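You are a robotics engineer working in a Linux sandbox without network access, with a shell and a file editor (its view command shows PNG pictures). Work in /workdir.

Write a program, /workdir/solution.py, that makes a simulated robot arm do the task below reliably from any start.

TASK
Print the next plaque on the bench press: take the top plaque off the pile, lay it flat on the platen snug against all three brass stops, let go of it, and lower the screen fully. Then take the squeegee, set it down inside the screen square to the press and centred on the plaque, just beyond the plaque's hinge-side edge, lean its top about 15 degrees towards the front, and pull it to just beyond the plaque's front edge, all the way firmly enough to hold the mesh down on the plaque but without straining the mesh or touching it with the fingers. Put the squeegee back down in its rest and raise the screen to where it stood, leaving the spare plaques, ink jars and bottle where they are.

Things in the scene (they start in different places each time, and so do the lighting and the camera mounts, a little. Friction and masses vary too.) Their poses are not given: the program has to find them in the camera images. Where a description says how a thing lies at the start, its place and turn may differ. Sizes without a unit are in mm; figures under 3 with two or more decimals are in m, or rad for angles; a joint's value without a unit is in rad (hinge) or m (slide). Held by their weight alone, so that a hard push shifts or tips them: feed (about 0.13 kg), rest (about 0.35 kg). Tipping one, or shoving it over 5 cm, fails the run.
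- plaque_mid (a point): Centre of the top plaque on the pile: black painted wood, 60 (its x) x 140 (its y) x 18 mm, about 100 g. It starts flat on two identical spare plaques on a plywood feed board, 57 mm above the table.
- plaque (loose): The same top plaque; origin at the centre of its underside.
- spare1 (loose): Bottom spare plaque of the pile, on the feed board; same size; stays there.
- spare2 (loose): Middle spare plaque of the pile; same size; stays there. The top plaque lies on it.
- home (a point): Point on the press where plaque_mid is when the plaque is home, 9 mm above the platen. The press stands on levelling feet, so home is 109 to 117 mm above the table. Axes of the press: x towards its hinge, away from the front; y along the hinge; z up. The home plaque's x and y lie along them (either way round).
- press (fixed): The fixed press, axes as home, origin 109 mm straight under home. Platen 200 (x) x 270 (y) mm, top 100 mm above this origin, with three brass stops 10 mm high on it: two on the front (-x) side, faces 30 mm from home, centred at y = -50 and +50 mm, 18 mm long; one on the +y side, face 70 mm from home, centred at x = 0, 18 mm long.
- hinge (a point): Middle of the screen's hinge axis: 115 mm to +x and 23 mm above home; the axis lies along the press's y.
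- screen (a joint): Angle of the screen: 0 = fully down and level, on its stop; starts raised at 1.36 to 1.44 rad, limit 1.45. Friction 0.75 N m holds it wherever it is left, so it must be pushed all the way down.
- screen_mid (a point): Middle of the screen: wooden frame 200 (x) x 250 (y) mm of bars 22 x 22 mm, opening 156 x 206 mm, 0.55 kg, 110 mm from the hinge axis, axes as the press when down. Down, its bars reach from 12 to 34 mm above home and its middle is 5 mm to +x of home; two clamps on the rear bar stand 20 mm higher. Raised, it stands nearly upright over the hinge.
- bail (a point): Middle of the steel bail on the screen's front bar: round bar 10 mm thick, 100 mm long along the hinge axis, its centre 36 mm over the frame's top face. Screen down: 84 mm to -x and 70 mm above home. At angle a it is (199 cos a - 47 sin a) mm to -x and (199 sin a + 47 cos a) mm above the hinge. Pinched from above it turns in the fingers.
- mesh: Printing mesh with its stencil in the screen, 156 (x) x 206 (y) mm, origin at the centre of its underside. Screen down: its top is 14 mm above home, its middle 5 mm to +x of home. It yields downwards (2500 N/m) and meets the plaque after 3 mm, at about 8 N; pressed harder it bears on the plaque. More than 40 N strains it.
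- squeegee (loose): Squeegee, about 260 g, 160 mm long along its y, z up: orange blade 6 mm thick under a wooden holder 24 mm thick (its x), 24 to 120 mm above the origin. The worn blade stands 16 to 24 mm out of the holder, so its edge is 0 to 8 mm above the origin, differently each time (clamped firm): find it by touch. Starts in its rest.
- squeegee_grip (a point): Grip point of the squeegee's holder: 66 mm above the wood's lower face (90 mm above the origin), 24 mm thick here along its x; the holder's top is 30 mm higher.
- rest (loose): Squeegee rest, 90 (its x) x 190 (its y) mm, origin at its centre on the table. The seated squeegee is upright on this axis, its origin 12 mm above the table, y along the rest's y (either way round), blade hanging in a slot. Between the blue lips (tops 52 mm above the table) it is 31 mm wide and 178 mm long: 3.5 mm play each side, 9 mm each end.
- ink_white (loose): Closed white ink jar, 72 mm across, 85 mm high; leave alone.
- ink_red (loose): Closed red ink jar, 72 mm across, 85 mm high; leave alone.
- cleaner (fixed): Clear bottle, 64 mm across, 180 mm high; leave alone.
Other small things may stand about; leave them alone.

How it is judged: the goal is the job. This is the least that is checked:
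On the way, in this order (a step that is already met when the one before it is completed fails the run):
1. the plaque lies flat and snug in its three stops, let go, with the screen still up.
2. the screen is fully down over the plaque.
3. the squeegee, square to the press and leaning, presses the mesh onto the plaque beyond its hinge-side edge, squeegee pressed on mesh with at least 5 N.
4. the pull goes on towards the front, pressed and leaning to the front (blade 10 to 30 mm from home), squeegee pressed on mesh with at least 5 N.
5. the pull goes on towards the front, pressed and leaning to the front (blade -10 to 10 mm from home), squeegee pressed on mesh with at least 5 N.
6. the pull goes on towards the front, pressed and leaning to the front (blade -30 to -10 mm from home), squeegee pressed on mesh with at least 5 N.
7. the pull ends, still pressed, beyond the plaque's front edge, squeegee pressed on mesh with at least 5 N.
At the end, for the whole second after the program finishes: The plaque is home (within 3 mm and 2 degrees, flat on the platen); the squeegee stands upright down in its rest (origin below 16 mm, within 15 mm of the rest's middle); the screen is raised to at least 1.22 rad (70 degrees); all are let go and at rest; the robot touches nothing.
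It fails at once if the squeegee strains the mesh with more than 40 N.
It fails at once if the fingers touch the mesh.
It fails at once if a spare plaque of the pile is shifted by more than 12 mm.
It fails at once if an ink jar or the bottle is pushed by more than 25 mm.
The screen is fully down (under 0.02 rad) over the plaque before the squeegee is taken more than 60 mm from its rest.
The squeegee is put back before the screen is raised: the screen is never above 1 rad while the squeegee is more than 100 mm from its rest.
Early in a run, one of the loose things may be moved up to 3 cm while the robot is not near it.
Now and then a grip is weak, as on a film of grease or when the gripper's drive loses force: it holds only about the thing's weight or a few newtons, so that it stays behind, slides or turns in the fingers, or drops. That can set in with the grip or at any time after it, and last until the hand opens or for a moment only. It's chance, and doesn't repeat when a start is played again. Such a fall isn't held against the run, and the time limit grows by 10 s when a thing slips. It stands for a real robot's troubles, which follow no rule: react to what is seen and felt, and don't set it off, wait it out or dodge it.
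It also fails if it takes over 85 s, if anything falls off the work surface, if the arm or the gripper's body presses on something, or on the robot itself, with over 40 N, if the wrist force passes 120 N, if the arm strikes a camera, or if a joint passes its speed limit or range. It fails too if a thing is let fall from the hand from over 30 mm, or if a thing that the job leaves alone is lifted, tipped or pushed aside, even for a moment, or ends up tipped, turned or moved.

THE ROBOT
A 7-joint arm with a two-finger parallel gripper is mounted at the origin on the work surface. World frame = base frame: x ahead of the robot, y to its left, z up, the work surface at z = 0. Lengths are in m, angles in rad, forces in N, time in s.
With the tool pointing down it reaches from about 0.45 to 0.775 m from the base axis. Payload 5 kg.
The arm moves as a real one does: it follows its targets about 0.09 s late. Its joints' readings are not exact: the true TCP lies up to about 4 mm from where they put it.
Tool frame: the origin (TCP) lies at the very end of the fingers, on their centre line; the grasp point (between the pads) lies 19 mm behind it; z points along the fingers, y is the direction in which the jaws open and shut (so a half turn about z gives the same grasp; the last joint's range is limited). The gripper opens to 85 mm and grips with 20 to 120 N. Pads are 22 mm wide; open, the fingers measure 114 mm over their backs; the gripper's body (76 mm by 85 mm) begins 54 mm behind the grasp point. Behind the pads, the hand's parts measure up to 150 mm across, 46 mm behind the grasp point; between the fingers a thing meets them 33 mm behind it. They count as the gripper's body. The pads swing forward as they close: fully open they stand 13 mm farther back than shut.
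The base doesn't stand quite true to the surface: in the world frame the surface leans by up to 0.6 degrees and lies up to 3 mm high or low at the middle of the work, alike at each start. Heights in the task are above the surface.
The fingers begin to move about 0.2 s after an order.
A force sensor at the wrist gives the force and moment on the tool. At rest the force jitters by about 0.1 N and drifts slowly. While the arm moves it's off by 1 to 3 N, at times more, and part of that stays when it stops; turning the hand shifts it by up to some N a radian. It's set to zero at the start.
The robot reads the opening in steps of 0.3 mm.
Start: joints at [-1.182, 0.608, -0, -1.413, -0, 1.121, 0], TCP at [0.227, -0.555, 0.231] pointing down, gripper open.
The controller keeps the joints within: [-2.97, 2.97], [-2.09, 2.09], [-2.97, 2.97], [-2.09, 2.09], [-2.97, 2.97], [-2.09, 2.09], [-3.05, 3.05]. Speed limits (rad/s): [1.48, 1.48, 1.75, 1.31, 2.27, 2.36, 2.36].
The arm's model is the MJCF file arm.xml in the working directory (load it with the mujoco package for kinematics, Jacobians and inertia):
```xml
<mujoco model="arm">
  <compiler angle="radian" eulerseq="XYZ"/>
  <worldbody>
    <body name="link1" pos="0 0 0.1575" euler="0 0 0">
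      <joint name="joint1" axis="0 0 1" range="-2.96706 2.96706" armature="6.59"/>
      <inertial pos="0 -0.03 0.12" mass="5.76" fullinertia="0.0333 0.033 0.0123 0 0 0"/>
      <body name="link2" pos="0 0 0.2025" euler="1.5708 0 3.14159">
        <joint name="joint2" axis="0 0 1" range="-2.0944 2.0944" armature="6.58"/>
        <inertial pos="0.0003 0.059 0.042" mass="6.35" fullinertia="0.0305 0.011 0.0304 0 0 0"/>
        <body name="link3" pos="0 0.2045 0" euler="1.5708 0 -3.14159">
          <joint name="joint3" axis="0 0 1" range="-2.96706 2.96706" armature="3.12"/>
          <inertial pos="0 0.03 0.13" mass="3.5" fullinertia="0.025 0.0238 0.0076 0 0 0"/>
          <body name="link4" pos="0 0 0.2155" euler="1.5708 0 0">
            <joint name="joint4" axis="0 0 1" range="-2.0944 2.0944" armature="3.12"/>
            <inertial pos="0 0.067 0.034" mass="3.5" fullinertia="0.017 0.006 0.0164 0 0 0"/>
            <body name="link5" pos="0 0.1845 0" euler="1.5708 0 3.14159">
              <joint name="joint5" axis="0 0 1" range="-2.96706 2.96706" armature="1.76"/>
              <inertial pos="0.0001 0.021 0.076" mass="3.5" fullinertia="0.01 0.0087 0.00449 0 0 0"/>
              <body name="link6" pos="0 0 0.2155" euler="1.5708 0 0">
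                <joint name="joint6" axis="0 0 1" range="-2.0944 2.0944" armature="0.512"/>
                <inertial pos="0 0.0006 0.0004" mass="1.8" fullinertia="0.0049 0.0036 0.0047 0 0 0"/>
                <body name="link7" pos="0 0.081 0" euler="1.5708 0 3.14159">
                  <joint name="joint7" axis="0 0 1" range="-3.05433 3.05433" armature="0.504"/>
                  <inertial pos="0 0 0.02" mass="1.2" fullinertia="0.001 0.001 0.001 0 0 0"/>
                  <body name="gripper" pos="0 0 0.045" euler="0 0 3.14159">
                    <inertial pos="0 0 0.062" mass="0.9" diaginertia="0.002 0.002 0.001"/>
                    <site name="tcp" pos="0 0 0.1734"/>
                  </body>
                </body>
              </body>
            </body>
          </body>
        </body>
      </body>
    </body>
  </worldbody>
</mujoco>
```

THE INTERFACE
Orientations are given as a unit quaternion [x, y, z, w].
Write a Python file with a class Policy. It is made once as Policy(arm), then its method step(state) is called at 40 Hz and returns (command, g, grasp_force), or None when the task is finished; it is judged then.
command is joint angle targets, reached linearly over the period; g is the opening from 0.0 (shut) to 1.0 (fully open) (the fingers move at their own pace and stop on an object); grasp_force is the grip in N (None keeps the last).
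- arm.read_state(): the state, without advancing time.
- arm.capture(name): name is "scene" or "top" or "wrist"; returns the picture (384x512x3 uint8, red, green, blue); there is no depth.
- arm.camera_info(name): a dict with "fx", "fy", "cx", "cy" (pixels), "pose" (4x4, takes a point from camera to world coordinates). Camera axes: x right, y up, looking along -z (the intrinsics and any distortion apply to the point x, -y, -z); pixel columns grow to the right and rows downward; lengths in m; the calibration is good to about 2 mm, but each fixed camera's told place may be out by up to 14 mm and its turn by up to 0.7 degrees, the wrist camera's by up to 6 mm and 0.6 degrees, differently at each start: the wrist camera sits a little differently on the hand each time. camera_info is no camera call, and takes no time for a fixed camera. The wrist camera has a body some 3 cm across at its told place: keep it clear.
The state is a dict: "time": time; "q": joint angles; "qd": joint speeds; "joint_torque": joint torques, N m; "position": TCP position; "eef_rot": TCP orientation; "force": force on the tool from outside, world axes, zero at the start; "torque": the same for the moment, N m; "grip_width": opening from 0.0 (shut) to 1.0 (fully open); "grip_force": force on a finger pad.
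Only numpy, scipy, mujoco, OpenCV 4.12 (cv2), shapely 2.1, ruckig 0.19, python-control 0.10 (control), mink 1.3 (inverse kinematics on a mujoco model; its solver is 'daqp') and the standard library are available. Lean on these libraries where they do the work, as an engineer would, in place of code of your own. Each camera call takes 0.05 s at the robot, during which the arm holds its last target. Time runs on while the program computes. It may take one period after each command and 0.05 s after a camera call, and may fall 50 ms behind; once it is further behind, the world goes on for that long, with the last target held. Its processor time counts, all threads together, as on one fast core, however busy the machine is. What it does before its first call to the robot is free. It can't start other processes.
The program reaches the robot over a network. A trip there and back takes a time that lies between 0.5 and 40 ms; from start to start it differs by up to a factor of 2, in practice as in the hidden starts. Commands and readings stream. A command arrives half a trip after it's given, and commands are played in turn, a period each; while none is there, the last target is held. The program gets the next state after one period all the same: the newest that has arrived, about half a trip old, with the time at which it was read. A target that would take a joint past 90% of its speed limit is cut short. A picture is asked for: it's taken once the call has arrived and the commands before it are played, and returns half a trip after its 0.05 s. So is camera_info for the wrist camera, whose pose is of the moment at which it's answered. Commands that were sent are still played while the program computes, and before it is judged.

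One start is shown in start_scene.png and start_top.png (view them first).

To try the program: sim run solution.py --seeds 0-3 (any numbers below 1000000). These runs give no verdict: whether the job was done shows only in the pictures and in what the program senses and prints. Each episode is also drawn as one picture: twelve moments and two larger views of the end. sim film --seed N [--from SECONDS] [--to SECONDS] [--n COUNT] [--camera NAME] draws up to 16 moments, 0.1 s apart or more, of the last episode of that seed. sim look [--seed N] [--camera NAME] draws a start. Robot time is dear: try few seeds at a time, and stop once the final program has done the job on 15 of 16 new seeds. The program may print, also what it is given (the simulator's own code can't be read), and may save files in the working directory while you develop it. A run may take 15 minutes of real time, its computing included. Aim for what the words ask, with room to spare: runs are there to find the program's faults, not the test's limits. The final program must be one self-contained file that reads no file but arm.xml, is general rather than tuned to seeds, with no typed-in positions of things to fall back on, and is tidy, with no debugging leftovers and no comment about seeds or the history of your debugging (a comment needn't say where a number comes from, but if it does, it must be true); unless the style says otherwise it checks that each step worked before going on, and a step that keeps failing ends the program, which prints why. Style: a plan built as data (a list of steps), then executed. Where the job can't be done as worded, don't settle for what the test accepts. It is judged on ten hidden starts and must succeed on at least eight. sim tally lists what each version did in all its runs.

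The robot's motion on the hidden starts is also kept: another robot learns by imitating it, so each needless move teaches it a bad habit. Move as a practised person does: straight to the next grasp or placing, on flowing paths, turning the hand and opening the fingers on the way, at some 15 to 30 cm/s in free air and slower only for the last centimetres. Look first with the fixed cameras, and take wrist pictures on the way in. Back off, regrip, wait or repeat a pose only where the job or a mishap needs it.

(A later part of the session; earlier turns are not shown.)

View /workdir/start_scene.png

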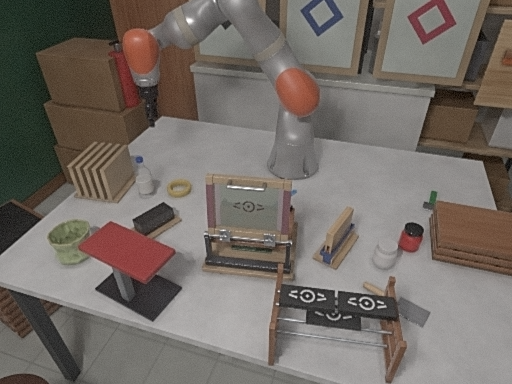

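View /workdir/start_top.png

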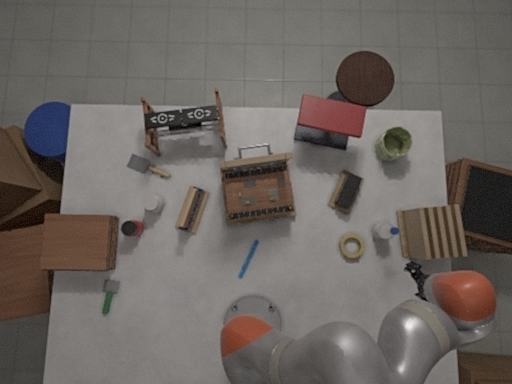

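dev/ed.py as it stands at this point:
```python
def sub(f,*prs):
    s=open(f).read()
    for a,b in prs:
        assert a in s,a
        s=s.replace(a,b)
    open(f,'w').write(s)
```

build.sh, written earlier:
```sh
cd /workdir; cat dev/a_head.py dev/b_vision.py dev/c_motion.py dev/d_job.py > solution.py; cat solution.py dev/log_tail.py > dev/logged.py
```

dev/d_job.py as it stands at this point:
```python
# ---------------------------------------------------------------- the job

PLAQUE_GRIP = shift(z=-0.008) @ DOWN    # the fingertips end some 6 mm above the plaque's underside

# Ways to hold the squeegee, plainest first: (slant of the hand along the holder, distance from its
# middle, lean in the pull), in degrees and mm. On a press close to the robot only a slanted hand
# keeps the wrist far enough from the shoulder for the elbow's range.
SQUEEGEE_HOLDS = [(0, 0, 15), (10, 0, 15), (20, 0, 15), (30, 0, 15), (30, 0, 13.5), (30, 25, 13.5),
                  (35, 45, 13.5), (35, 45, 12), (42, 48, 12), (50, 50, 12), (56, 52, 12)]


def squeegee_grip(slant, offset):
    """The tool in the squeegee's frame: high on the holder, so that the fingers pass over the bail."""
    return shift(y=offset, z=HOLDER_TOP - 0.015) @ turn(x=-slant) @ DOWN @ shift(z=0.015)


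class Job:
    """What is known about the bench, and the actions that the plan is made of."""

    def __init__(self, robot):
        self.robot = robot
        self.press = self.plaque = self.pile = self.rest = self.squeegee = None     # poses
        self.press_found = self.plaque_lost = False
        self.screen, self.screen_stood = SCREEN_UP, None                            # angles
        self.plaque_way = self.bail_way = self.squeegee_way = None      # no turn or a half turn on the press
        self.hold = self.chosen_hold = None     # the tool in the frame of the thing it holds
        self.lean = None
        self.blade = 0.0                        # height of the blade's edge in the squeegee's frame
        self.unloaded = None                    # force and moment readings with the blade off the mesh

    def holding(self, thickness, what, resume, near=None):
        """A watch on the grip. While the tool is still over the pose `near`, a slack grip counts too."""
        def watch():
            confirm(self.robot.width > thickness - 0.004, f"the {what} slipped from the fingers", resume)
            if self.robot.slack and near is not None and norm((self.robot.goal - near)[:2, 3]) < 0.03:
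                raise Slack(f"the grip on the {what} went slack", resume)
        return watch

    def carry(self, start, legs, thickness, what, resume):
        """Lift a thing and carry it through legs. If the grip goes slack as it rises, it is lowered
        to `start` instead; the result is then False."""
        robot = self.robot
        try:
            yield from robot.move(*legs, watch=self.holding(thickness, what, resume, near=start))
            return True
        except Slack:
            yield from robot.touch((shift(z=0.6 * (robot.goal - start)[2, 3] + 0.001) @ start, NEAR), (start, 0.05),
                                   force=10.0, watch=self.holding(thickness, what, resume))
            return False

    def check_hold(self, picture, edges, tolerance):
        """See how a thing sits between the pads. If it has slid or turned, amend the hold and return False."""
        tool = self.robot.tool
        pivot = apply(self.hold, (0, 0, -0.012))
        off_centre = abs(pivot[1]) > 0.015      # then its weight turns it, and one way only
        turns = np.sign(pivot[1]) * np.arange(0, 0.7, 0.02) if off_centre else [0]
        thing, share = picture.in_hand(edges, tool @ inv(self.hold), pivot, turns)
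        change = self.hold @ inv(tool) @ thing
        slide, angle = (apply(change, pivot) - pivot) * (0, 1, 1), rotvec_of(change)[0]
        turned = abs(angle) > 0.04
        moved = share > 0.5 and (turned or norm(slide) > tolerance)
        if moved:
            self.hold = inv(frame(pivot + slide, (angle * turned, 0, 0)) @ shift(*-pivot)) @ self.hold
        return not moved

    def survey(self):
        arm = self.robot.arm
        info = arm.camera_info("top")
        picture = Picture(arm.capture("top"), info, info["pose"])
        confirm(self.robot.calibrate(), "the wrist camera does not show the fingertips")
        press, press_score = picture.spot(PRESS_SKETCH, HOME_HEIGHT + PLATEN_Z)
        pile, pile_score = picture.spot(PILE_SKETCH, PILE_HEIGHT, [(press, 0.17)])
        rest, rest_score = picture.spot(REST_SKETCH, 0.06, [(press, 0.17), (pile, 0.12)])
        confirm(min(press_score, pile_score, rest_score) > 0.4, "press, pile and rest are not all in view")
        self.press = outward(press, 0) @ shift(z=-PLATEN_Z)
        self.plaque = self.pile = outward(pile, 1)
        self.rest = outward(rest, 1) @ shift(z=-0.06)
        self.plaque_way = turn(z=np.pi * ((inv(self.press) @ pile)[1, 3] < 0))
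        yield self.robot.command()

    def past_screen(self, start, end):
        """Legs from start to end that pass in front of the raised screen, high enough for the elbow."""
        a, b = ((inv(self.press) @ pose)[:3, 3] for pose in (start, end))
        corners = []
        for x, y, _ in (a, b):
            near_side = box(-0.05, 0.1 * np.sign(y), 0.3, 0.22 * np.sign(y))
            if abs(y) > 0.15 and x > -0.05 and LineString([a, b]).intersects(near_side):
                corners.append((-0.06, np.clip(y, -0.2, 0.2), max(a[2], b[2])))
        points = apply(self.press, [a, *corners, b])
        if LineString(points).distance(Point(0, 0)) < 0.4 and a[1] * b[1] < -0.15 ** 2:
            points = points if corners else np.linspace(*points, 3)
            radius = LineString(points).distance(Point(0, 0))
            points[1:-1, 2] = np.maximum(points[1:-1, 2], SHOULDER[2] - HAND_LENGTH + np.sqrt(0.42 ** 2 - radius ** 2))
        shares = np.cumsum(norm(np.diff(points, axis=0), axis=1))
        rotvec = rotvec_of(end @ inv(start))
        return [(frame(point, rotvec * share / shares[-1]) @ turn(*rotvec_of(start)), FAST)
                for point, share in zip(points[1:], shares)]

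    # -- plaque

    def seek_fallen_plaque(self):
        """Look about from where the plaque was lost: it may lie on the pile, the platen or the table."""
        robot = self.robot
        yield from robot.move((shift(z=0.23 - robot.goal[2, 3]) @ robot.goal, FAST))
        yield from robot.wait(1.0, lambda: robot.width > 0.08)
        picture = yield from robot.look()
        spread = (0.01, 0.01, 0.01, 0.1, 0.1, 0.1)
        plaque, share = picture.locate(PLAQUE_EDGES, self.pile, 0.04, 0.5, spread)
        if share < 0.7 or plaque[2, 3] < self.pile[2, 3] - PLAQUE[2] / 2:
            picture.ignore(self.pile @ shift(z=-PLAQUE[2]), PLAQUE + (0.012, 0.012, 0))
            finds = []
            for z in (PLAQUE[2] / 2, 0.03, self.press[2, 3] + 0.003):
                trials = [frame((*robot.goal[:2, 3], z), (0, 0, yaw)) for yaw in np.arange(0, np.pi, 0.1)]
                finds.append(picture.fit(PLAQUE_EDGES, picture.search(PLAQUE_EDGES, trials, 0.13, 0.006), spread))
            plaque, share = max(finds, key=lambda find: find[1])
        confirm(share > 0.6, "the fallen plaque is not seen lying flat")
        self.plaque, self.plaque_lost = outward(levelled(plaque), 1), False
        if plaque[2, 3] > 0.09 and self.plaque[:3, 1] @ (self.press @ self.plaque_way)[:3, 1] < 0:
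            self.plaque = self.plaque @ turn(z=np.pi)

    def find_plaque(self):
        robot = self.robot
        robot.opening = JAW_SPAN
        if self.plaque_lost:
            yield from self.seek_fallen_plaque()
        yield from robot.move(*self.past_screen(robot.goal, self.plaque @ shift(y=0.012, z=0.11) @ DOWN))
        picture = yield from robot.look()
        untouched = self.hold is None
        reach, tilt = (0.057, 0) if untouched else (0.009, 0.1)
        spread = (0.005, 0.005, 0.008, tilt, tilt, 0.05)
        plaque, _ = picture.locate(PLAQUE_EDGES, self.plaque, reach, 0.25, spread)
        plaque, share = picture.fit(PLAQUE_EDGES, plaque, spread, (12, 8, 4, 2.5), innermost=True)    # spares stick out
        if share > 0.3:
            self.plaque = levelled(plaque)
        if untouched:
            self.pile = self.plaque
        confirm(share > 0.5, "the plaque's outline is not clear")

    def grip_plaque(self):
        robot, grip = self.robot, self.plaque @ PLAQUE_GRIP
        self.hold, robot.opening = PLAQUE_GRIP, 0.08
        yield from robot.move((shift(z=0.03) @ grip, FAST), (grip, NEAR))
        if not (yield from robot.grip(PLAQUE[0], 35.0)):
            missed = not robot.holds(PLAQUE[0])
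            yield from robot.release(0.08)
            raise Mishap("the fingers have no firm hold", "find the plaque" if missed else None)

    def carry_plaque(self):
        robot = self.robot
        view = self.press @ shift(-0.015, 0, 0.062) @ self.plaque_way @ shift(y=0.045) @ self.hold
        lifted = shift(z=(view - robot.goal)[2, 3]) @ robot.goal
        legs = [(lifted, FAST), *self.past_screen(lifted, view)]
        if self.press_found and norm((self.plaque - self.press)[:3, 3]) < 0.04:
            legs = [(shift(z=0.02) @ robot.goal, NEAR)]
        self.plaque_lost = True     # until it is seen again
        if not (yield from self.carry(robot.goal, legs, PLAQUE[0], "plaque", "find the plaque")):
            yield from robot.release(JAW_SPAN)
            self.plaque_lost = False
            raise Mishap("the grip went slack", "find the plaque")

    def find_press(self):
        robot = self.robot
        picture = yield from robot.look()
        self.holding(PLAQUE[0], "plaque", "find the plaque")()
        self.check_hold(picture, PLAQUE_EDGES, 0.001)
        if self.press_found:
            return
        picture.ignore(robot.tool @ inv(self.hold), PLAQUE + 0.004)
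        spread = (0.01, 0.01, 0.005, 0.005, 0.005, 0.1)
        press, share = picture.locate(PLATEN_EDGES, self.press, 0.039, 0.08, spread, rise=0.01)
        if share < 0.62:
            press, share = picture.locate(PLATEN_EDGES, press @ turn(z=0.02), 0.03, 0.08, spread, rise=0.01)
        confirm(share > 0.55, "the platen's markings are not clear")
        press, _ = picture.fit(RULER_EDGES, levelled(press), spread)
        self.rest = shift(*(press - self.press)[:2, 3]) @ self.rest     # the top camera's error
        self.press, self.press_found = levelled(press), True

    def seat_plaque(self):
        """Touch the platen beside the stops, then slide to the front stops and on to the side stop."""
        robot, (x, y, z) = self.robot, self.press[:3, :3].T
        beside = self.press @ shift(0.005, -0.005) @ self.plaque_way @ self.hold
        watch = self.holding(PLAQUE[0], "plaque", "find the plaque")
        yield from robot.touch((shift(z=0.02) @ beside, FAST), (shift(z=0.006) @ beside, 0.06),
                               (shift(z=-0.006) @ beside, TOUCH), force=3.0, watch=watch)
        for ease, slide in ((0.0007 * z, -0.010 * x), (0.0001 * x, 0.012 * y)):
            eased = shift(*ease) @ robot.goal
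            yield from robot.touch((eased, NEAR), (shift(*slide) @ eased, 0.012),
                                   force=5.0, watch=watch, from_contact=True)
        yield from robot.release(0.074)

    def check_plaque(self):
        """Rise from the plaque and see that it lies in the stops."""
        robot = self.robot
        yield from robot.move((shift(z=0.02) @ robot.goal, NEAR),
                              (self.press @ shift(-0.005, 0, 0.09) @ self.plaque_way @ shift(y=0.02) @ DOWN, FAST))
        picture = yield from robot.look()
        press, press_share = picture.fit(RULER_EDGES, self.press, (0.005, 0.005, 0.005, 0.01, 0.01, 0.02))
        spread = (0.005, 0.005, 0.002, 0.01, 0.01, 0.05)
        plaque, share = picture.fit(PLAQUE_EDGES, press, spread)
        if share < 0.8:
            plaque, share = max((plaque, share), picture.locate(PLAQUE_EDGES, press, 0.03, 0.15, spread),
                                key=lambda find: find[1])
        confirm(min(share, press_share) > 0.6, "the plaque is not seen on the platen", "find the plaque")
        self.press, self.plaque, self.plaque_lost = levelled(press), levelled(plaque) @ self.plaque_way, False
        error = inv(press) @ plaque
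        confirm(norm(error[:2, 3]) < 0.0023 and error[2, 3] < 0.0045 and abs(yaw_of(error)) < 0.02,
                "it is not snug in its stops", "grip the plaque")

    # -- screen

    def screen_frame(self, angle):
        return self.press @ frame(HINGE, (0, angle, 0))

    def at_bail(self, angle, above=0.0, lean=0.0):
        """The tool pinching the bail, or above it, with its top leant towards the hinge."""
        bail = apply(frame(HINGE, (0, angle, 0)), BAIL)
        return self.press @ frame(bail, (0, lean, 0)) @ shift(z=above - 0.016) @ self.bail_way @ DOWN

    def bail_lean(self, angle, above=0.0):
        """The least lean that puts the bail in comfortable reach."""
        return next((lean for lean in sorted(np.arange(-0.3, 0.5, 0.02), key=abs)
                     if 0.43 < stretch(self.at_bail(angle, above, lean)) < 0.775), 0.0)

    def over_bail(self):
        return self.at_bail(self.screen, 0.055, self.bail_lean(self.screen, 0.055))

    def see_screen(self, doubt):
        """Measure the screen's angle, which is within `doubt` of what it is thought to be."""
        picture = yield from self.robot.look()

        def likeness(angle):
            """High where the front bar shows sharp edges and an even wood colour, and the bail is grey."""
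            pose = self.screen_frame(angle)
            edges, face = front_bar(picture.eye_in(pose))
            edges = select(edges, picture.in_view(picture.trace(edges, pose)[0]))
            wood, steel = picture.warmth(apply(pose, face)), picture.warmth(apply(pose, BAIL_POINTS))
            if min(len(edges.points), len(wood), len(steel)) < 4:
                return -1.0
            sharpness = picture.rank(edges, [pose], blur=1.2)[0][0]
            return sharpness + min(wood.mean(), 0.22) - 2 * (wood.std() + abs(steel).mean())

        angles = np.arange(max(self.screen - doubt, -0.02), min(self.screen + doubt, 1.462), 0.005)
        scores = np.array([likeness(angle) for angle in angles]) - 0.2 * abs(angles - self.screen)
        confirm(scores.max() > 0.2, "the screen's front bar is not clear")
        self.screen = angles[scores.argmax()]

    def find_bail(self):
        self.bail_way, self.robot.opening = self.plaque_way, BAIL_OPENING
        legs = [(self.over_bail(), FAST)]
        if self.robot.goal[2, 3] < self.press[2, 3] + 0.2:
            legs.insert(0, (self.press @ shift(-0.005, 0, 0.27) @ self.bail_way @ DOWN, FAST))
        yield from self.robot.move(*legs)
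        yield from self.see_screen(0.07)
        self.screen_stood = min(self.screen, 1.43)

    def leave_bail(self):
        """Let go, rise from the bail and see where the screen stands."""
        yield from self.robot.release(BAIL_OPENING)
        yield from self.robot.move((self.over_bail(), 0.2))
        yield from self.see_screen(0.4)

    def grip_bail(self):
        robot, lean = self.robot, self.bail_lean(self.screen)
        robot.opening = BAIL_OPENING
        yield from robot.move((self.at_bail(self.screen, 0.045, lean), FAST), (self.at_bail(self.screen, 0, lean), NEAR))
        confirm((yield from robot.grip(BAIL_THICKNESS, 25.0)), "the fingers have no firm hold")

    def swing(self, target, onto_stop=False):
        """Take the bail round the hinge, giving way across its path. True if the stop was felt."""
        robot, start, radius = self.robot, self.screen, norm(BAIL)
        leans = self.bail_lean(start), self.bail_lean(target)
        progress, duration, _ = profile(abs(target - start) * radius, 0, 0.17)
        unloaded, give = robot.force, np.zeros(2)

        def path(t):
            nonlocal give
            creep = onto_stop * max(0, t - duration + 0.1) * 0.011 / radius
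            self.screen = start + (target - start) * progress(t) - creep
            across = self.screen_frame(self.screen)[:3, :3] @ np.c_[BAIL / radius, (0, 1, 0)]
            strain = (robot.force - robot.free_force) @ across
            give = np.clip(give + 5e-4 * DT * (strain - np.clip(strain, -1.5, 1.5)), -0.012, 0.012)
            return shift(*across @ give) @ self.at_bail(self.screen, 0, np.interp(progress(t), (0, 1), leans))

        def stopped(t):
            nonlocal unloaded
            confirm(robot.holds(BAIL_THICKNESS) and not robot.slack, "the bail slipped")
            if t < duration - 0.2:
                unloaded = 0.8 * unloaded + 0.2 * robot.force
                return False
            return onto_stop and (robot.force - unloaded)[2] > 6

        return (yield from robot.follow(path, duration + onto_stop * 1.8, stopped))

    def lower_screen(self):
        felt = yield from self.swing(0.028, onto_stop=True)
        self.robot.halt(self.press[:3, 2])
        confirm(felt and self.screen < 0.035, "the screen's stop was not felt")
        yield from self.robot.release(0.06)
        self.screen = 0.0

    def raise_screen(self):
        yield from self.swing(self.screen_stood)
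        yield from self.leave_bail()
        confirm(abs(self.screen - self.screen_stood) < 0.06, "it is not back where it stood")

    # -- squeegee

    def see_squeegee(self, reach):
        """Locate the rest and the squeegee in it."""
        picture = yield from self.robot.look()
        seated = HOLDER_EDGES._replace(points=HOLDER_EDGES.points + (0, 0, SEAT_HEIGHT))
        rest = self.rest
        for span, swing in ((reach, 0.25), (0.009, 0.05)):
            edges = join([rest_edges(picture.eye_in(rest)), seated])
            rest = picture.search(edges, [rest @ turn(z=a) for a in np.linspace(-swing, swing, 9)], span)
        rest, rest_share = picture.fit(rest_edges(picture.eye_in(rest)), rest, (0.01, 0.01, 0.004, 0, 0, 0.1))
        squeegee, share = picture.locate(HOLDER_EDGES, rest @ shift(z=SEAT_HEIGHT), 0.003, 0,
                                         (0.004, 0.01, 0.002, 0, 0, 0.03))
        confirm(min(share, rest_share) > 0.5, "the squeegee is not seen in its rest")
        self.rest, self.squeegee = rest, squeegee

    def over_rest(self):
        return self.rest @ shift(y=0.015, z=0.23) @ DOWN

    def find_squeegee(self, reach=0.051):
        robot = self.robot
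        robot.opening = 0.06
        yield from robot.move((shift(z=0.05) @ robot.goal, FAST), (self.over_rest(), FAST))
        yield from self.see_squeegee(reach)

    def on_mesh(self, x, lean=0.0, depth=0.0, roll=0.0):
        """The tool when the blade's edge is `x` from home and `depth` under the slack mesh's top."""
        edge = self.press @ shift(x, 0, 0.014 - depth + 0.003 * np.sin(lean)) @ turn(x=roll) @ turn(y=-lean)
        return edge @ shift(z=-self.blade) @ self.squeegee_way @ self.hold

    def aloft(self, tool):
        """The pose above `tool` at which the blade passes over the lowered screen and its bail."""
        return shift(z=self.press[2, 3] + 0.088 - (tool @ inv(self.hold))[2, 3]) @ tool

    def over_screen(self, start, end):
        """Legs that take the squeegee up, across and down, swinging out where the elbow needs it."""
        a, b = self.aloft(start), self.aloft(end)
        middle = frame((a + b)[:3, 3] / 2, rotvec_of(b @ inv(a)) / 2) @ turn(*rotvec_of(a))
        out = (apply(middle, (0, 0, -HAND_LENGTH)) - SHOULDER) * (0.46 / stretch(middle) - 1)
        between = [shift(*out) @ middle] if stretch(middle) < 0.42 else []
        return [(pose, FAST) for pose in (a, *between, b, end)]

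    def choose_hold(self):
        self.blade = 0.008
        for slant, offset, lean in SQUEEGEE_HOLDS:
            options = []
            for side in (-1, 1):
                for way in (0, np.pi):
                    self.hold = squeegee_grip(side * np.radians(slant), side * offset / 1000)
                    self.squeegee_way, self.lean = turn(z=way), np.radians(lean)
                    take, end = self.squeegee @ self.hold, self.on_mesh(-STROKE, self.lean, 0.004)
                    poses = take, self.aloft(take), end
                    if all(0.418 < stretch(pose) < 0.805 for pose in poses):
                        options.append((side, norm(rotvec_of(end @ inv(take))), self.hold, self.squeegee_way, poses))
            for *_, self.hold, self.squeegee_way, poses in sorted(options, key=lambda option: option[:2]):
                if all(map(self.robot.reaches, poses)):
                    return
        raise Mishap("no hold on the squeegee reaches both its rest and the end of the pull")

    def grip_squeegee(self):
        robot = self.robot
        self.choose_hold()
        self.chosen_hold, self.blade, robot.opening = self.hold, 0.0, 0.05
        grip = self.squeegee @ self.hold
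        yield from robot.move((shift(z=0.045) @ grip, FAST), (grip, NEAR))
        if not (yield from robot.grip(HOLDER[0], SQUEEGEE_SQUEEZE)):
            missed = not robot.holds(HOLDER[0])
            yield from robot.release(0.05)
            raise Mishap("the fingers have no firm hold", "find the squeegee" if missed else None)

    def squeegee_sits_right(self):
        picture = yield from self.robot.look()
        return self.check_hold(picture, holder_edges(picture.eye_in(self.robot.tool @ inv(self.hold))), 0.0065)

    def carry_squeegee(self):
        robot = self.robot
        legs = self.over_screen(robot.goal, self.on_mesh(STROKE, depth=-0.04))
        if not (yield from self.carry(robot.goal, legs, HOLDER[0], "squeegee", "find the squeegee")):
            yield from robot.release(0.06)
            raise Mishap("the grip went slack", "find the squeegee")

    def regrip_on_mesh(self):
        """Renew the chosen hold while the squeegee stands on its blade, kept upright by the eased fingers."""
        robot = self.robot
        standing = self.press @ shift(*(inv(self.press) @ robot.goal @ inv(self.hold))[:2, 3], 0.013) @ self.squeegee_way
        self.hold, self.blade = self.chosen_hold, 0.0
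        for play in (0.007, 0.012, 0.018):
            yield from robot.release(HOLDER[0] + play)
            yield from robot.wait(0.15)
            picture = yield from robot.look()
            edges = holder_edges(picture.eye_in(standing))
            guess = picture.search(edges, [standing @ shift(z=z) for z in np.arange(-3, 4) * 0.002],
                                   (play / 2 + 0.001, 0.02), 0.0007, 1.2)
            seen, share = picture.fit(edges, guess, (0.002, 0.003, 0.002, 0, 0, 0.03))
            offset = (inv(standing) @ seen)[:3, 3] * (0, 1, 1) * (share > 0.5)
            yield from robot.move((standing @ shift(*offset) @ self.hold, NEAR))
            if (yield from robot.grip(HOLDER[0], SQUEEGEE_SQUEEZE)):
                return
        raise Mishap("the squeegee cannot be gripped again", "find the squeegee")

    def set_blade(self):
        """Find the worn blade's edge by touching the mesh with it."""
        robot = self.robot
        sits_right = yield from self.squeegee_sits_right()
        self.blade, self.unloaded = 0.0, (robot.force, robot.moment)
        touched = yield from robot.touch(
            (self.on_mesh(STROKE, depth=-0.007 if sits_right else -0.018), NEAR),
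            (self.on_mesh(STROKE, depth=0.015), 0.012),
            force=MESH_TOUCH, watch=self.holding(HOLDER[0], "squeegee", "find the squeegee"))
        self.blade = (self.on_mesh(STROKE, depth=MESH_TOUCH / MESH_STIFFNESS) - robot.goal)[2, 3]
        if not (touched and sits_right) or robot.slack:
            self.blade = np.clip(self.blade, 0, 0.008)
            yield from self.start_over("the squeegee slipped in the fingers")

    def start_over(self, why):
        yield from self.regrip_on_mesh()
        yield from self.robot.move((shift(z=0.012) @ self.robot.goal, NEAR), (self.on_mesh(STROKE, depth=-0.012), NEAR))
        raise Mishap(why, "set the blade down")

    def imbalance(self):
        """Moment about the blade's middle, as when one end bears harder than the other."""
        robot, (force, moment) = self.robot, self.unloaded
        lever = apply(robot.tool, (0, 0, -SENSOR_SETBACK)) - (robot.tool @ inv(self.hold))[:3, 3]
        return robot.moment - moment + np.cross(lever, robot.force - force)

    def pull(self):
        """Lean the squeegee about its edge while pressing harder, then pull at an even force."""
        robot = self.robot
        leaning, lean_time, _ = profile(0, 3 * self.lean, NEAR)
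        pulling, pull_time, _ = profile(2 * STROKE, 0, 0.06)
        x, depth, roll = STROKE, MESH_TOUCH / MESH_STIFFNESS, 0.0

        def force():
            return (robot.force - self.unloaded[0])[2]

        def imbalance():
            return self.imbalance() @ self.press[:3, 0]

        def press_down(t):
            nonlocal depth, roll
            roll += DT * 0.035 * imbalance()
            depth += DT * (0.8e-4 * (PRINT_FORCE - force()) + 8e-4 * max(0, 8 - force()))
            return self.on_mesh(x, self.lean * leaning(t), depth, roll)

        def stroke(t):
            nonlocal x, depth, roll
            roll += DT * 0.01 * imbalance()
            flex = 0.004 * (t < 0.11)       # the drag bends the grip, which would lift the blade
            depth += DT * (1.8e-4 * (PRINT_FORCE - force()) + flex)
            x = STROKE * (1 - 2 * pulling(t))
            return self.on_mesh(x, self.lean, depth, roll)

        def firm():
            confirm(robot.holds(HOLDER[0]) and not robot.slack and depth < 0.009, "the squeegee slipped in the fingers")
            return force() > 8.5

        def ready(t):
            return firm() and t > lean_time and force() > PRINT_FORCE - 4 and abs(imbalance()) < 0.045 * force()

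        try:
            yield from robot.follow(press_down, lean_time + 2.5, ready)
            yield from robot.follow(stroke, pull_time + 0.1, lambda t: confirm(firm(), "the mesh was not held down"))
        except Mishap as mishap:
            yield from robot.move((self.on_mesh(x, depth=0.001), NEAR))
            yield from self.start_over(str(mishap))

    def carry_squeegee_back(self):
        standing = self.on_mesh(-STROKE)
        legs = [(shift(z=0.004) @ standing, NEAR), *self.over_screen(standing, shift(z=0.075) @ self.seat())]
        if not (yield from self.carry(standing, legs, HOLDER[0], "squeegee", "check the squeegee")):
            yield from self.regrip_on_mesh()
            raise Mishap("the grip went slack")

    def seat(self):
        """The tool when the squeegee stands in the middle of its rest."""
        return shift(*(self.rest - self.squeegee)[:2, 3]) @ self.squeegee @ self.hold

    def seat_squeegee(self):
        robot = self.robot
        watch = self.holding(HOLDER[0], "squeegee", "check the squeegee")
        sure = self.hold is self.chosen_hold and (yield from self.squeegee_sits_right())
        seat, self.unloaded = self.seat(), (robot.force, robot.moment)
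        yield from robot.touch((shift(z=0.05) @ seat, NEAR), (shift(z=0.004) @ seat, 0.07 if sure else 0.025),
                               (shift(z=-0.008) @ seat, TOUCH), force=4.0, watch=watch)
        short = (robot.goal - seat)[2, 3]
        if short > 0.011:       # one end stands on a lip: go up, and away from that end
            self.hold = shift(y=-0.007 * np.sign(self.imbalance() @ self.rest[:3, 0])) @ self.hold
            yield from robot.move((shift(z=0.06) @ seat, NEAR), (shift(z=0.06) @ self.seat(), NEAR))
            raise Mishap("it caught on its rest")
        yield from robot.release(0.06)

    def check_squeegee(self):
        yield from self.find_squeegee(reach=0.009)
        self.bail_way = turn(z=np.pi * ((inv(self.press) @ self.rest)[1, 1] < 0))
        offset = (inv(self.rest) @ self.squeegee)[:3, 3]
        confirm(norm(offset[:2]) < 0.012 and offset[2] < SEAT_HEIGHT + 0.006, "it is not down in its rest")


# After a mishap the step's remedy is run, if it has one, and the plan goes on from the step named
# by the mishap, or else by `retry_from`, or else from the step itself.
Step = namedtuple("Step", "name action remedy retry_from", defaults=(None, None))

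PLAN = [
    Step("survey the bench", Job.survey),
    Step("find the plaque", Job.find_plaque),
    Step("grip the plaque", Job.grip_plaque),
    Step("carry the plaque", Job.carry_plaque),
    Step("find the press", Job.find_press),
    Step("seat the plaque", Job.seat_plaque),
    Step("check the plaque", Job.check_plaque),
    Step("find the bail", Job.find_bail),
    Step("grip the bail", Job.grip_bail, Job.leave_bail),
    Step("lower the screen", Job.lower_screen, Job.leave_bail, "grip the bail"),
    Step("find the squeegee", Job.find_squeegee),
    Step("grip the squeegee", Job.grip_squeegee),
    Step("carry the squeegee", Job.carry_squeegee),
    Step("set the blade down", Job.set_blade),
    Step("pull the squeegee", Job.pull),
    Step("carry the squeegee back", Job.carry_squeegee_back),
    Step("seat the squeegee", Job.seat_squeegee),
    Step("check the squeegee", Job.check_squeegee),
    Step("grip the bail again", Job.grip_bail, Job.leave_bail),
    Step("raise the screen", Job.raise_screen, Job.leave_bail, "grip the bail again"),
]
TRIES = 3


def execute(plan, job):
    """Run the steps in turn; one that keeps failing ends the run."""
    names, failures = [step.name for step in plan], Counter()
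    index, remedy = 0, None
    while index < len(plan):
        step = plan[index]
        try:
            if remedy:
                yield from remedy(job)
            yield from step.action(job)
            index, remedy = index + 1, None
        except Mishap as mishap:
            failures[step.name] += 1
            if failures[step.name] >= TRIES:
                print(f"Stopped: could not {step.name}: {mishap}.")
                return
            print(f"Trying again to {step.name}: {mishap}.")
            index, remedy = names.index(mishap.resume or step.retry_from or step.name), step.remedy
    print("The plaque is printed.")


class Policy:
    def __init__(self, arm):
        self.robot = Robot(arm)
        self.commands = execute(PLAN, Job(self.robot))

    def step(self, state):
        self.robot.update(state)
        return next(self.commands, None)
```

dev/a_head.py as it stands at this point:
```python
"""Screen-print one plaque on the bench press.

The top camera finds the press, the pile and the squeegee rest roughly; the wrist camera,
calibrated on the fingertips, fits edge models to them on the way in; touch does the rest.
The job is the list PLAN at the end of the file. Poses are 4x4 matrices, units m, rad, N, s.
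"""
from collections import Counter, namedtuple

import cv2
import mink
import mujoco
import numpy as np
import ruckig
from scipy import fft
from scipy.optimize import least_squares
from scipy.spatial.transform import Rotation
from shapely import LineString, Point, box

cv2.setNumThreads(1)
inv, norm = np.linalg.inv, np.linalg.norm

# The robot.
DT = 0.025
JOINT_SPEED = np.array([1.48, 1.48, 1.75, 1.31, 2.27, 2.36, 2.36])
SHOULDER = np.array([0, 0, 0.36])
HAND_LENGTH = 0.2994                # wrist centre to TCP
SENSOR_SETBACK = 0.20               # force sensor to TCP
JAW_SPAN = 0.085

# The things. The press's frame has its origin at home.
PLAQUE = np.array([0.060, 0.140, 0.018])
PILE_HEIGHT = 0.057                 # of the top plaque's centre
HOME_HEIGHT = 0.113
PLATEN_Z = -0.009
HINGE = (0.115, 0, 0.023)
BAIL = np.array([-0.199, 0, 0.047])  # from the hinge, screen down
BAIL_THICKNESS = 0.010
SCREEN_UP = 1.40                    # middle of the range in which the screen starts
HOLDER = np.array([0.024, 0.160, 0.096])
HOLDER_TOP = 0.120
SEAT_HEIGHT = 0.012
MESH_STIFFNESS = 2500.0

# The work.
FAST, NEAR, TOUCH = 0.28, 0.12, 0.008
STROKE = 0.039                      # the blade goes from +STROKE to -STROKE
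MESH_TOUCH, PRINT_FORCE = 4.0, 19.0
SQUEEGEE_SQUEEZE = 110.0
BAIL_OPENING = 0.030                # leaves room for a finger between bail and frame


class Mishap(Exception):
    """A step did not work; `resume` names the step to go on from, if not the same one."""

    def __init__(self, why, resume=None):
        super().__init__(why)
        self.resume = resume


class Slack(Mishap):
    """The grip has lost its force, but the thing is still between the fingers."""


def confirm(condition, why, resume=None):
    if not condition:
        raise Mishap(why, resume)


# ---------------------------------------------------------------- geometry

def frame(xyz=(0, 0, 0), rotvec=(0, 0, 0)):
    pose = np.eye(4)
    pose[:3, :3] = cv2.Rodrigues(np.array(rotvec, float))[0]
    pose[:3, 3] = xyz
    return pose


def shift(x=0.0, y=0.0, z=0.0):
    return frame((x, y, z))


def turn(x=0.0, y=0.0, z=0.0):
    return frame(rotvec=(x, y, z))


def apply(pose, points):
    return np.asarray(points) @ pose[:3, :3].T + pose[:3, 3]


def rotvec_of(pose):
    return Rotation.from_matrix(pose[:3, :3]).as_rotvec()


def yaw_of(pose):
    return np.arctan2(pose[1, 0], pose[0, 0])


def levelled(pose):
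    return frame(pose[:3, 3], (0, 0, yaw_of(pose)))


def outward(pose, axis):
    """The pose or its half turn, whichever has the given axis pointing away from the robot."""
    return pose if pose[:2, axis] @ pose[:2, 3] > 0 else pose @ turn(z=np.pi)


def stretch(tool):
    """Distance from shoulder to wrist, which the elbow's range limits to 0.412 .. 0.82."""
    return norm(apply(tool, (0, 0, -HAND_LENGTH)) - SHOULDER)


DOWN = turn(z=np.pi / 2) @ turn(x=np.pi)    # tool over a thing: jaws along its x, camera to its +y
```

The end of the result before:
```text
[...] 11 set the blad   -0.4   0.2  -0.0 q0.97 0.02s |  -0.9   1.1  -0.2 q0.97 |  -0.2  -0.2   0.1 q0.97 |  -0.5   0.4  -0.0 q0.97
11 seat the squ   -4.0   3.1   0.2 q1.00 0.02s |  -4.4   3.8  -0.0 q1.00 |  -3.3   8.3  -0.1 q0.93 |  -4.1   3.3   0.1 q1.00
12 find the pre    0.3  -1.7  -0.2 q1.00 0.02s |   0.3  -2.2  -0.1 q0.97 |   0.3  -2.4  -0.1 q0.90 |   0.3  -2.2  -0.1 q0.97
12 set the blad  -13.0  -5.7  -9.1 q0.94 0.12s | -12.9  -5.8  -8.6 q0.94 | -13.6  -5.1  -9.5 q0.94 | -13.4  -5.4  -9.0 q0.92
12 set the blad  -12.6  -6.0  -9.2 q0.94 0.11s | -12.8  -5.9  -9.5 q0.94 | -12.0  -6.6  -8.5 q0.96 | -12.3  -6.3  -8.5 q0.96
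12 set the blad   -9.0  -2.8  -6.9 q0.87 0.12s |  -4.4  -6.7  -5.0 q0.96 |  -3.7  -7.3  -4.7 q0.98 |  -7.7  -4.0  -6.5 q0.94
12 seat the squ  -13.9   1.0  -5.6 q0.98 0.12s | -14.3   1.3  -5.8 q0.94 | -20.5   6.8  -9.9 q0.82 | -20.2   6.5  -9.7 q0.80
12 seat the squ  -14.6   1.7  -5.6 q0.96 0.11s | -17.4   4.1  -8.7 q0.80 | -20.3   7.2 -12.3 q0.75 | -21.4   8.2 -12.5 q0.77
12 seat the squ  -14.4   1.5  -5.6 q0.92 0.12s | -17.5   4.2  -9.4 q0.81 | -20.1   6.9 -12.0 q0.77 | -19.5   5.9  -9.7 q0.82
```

```bash
cd /workdir; python - <<'E'
import sys; sys.path.insert(0,'dev')
from ed import sub
s=open('dev/d_job.py').read()
a=s.index("    def seat_squeegee"); b=s.index("    def check_squeegee")
s=s[:a]+'''    def seat_squeegee(self):
        """Lower the squeegee into its rest by touch, since it may have slid in the fingers."""
        robot = self.robot
        if self.hold is self.chosen_hold and off_centre(self.hold):
            yield from self.squeegee_sits_right()
        seat, self.unloaded = self.seat(), (robot.force, robot.moment)
        legs = [(shift(z=z) @ seat, speed) for z, speed in ((0.05, NEAR), (0.024, 0.06), (0.003, 0.028), (-0.03, TOUCH))]
        yield from robot.touch(*legs, force=4.0, watch=self.holding(HOLDER[0], "squeegee", "check the squeegee"))
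        if (robot.goal - seat)[2, 3] > 0.027:       # one end stands on a lip: go up, and away from that end
            self.hold = shift(y=-0.007 * np.sign(self.imbalance() @ self.rest[:3, 0])) @ self.hold
            yield from robot.move((shift(z=0.07) @ seat, NEAR), (shift(z=0.07) @ self.seat(), NEAR))
            raise Mishap("it caught on its rest")
        yield from robot.release(0.06)

'''+s[b:]
open('dev/d_job.py','w').write(s)
sub('dev/d_job.py',("""        pivot = apply(self.hold, (0, 0, -0.012))
        off_centre = abs(pivot[1]) > 0.015      # then its weight turns it, and one way only
        turns = np.sign(pivot[1]) * np.arange(0, 0.7, 0.02) if off_centre else [0]
""","""        pivot = apply(self.hold, PAD_CENTRE)
        turns = np.sign(pivot[1]) * np.arange(0, 0.7, 0.02) if off_centre(self.hold) else [0]
"""),("class Job:",'''def off_centre(hold):
    """Whether a thing held like this would be turned by its own weight in a weak grip."""
    return abs(apply(hold, PAD_CENTRE)[1]) > 0.015


class Job:'''),("""            (self.on_mesh(STROKE, depth=-0.007 if sits_right else -0.018), NEAR),
            (self.on_mesh(STROKE, depth=0.015), 0.012),
""","""            (self.on_mesh(STROKE, depth=-0.022), NEAR), (self.on_mesh(STROKE, depth=0.02), 0.02),
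"""),("""            self.blade = np.clip(self.blade, 0, 0.008)
""",""),("(shift(z=0.012) @ self.robot.goal, NEAR), (self.on_mesh(STROKE, depth=-0.012), NEAR)","(shift(z=0.015) @ self.robot.goal, NEAR), (self.on_mesh(STROKE, depth=-0.025), NEAR)"),
("""        yield from robot.move((shift(z=0.05) @ robot.goal, FAST), (self.over_rest(), FAST))
""","""        rise = np.clip((self.over_rest() - robot.goal)[2, 3], 0, 0.05)
        yield from robot.move((shift(z=rise) @ robot.goal, FAST), (self.over_rest(), FAST))
"""),("""        confirm(min(share, rest_share) > 0.5, "the squeegee is not seen in its rest")
        self.rest, self.squeegee = rest, squeegee
""","""        if rest_share > 0.35:
            self.rest, self.squeegee = rest, squeegee
        confirm(min(share, rest_share) > 0.55, "the squeegee is not seen in its rest")
"""))
sub('dev/a_head.py',("JAW_SPAN = 0.085\n","JAW_SPAN = 0.085\nPAD_CENTRE = (0, 0, -0.012)         # middle of the part of the pads that does the holding\n"))
E
sh dev/build.sh
cat > dev/drop_tail.py <<'E'

PLAN[:]=PLAN[:7]
_Q=Policy
class Policy(_Q):
    n=0
    def step(self,st):
        c=_Q.step(self,st)
        if c and CUR['step']=='carry the plaque' and self.n<6:
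            j=CUR['job']; y=abs((inv(j.press)@self.robot.goal)[1,3])
            if y<YDROP*abs((inv(j.press)@j.pile)[1,3]): self.n+=1; return c[0],.75,c[2]
        return c
E
for p in "4 0.97" "5 0.6"; do set -- $p; (cat dev/logged.py dev/drop_tail.py; echo "YDROP=$2") > dev/drop.py; sim run dev/drop.py --seeds $1; done
```

```text
seed 4: ran (16.22 s, 0.41 s of it while the program computed)
  peaks (forces smoothed over 0.04 s; joint_speed as a share of its limit): {'wrist_N': 12.7, 'joint_speed': 0.6}
  printed:
    0.00 survey the bench w=84.9 scr=1.400
       fit n=76 [-0.5  1.   2.2] [ 0.    0.   -0.38] q=1.00
    log data/logs/13_88.pkl
    0.38 find the plaque w=84.9 scr=1.400
       fit n=64 [ 453.8 -372.5   54.2] [  -0.     -0.   -124.95] q=1.00
       fit n=64 [ 453.2 -372.    52.6] [  -0.     -0.   -124.63] q=0.89
    1.99 grip the plaque w=84.9 scr=1.400
    3.49 carry the plaque w=58.8 scr=1.400
    Trying again to carry the plaque: the plaque slipped from the fingers.
    4.74 find the plaque w=30.7 scr=1.400
       fit n=64 [ 457.3 -369.4   68.3] [  -7.59    0.81 -127.17] q=0.84
       fit n=64 [ 453.1 -378.5   60.7] [   4.61  -13.78 -124.97] q=0.98
       fit n=64 [ 446.4 -377.4   36. ] [  -1.11   -0.88 -126.15] q=0.92
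    6.78 grip the plaque w=84.9 scr=1.400
    8.38 carry the plaque w=58.8 scr=1.400
    10.57 find the press w=58.8 scr=1.400
       fit n=64 [541.  -43.4 178.2] [  0.01   0.   169.76] q=1.00
       fit n=64 [541.  -43.4 178. ] [  0.01   0.07 169.75] q=1.00
       fit n=356 [568.    6.2 111.2] [ -0.04   0.05 -10.11] q=0.76
       fit n=196 [568.6   6.9 110.9] [  0.05   0.11 -10.45] q=1.00
    10.69 seat the plaque w=58.8 scr=1.400
       touch True t=12.47 in press [ 5.  -3.2 -5.9] F=[0.  1.1 2.6]
       touch True t=13.17 in press [-0.8 -3.2 -5.2] F=[ 5.7 -0.7 -1.3]
       touch True t=13.62 in press [-0.7 -0.5 -5.2] F=[-0.7 -7.9  0.2]
    13.92 check the plaque w=69.4 scr=1.400
       fit n=196 [567.6   6.6 110.7] [  0.14   0.35 -10.29] q=1.00
       fit n=64 [567.5   5.  111.9] [  0.11   0.32 -10.5 ] q=0.89
    The plaque is printed.
seed 4 drawn, picture: /workdir/pics/film_27_4.png
1 run
seed 5: stopped at 10.63 s: the force at the wrist passed 120 N (10.63 s, 0.62 s of it while the program computed)
  peaks (forces smoothed over 0.04 s; joint_speed as a share of its limit): {'wrist_N': 139.28, 'joint_speed': 0.72}
  printed:
    0.00 survey the bench w=84.9 scr=1.400
       fit n=76 [2.6 2.4 0.1] [0.   0.   0.23] q=1.00
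    log data/logs/14_2d.pkl
    0.45 find the plaque w=84.9 scr=1.400
       fit n=64 [414.6 365.5  52.7] [ -0.    -0.   -99.55] q=0.72
       fit n=64 [409.2 366.8  48.6] [ -0.    -0.   -98.96] q=0.62
    4.47 grip the plaque w=84.9 scr=1.400
    6.03 carry the plaque w=59.1 scr=1.400
    Trying again to carry the plaque: the plaque slipped from the fingers.
    7.88 find the plaque w=35.7 scr=1.400
       fit n=64 [401.6 425.8  48.6] [  -0.     -0.   -128.41] q=0.00
       fit n=64 [467.7  37.2  25.5] [ 10.16 -10.56 172.29] q=0.78
       fit n=64 [468.9  40.7  27.8] [  3.41  -3.66 173.79] q=0.82
       fit n=64 [535.5  35.7 116.4] [ 6.51 -6.63 81.9 ] q=0.62
       fit n=64 [461.8  30.5  21.4] [-2.79 -0.67 -5.7 ] q=0.66
       fit n=64 [461.2  24.5  21.1] [-2.34 -1.24 -5.85] q=0.62
    10.11 grip the plaque w=84.9 scr=1.400
seed 5 drawn, picture: /workdir/pics/film_28_5.png
1 run
```

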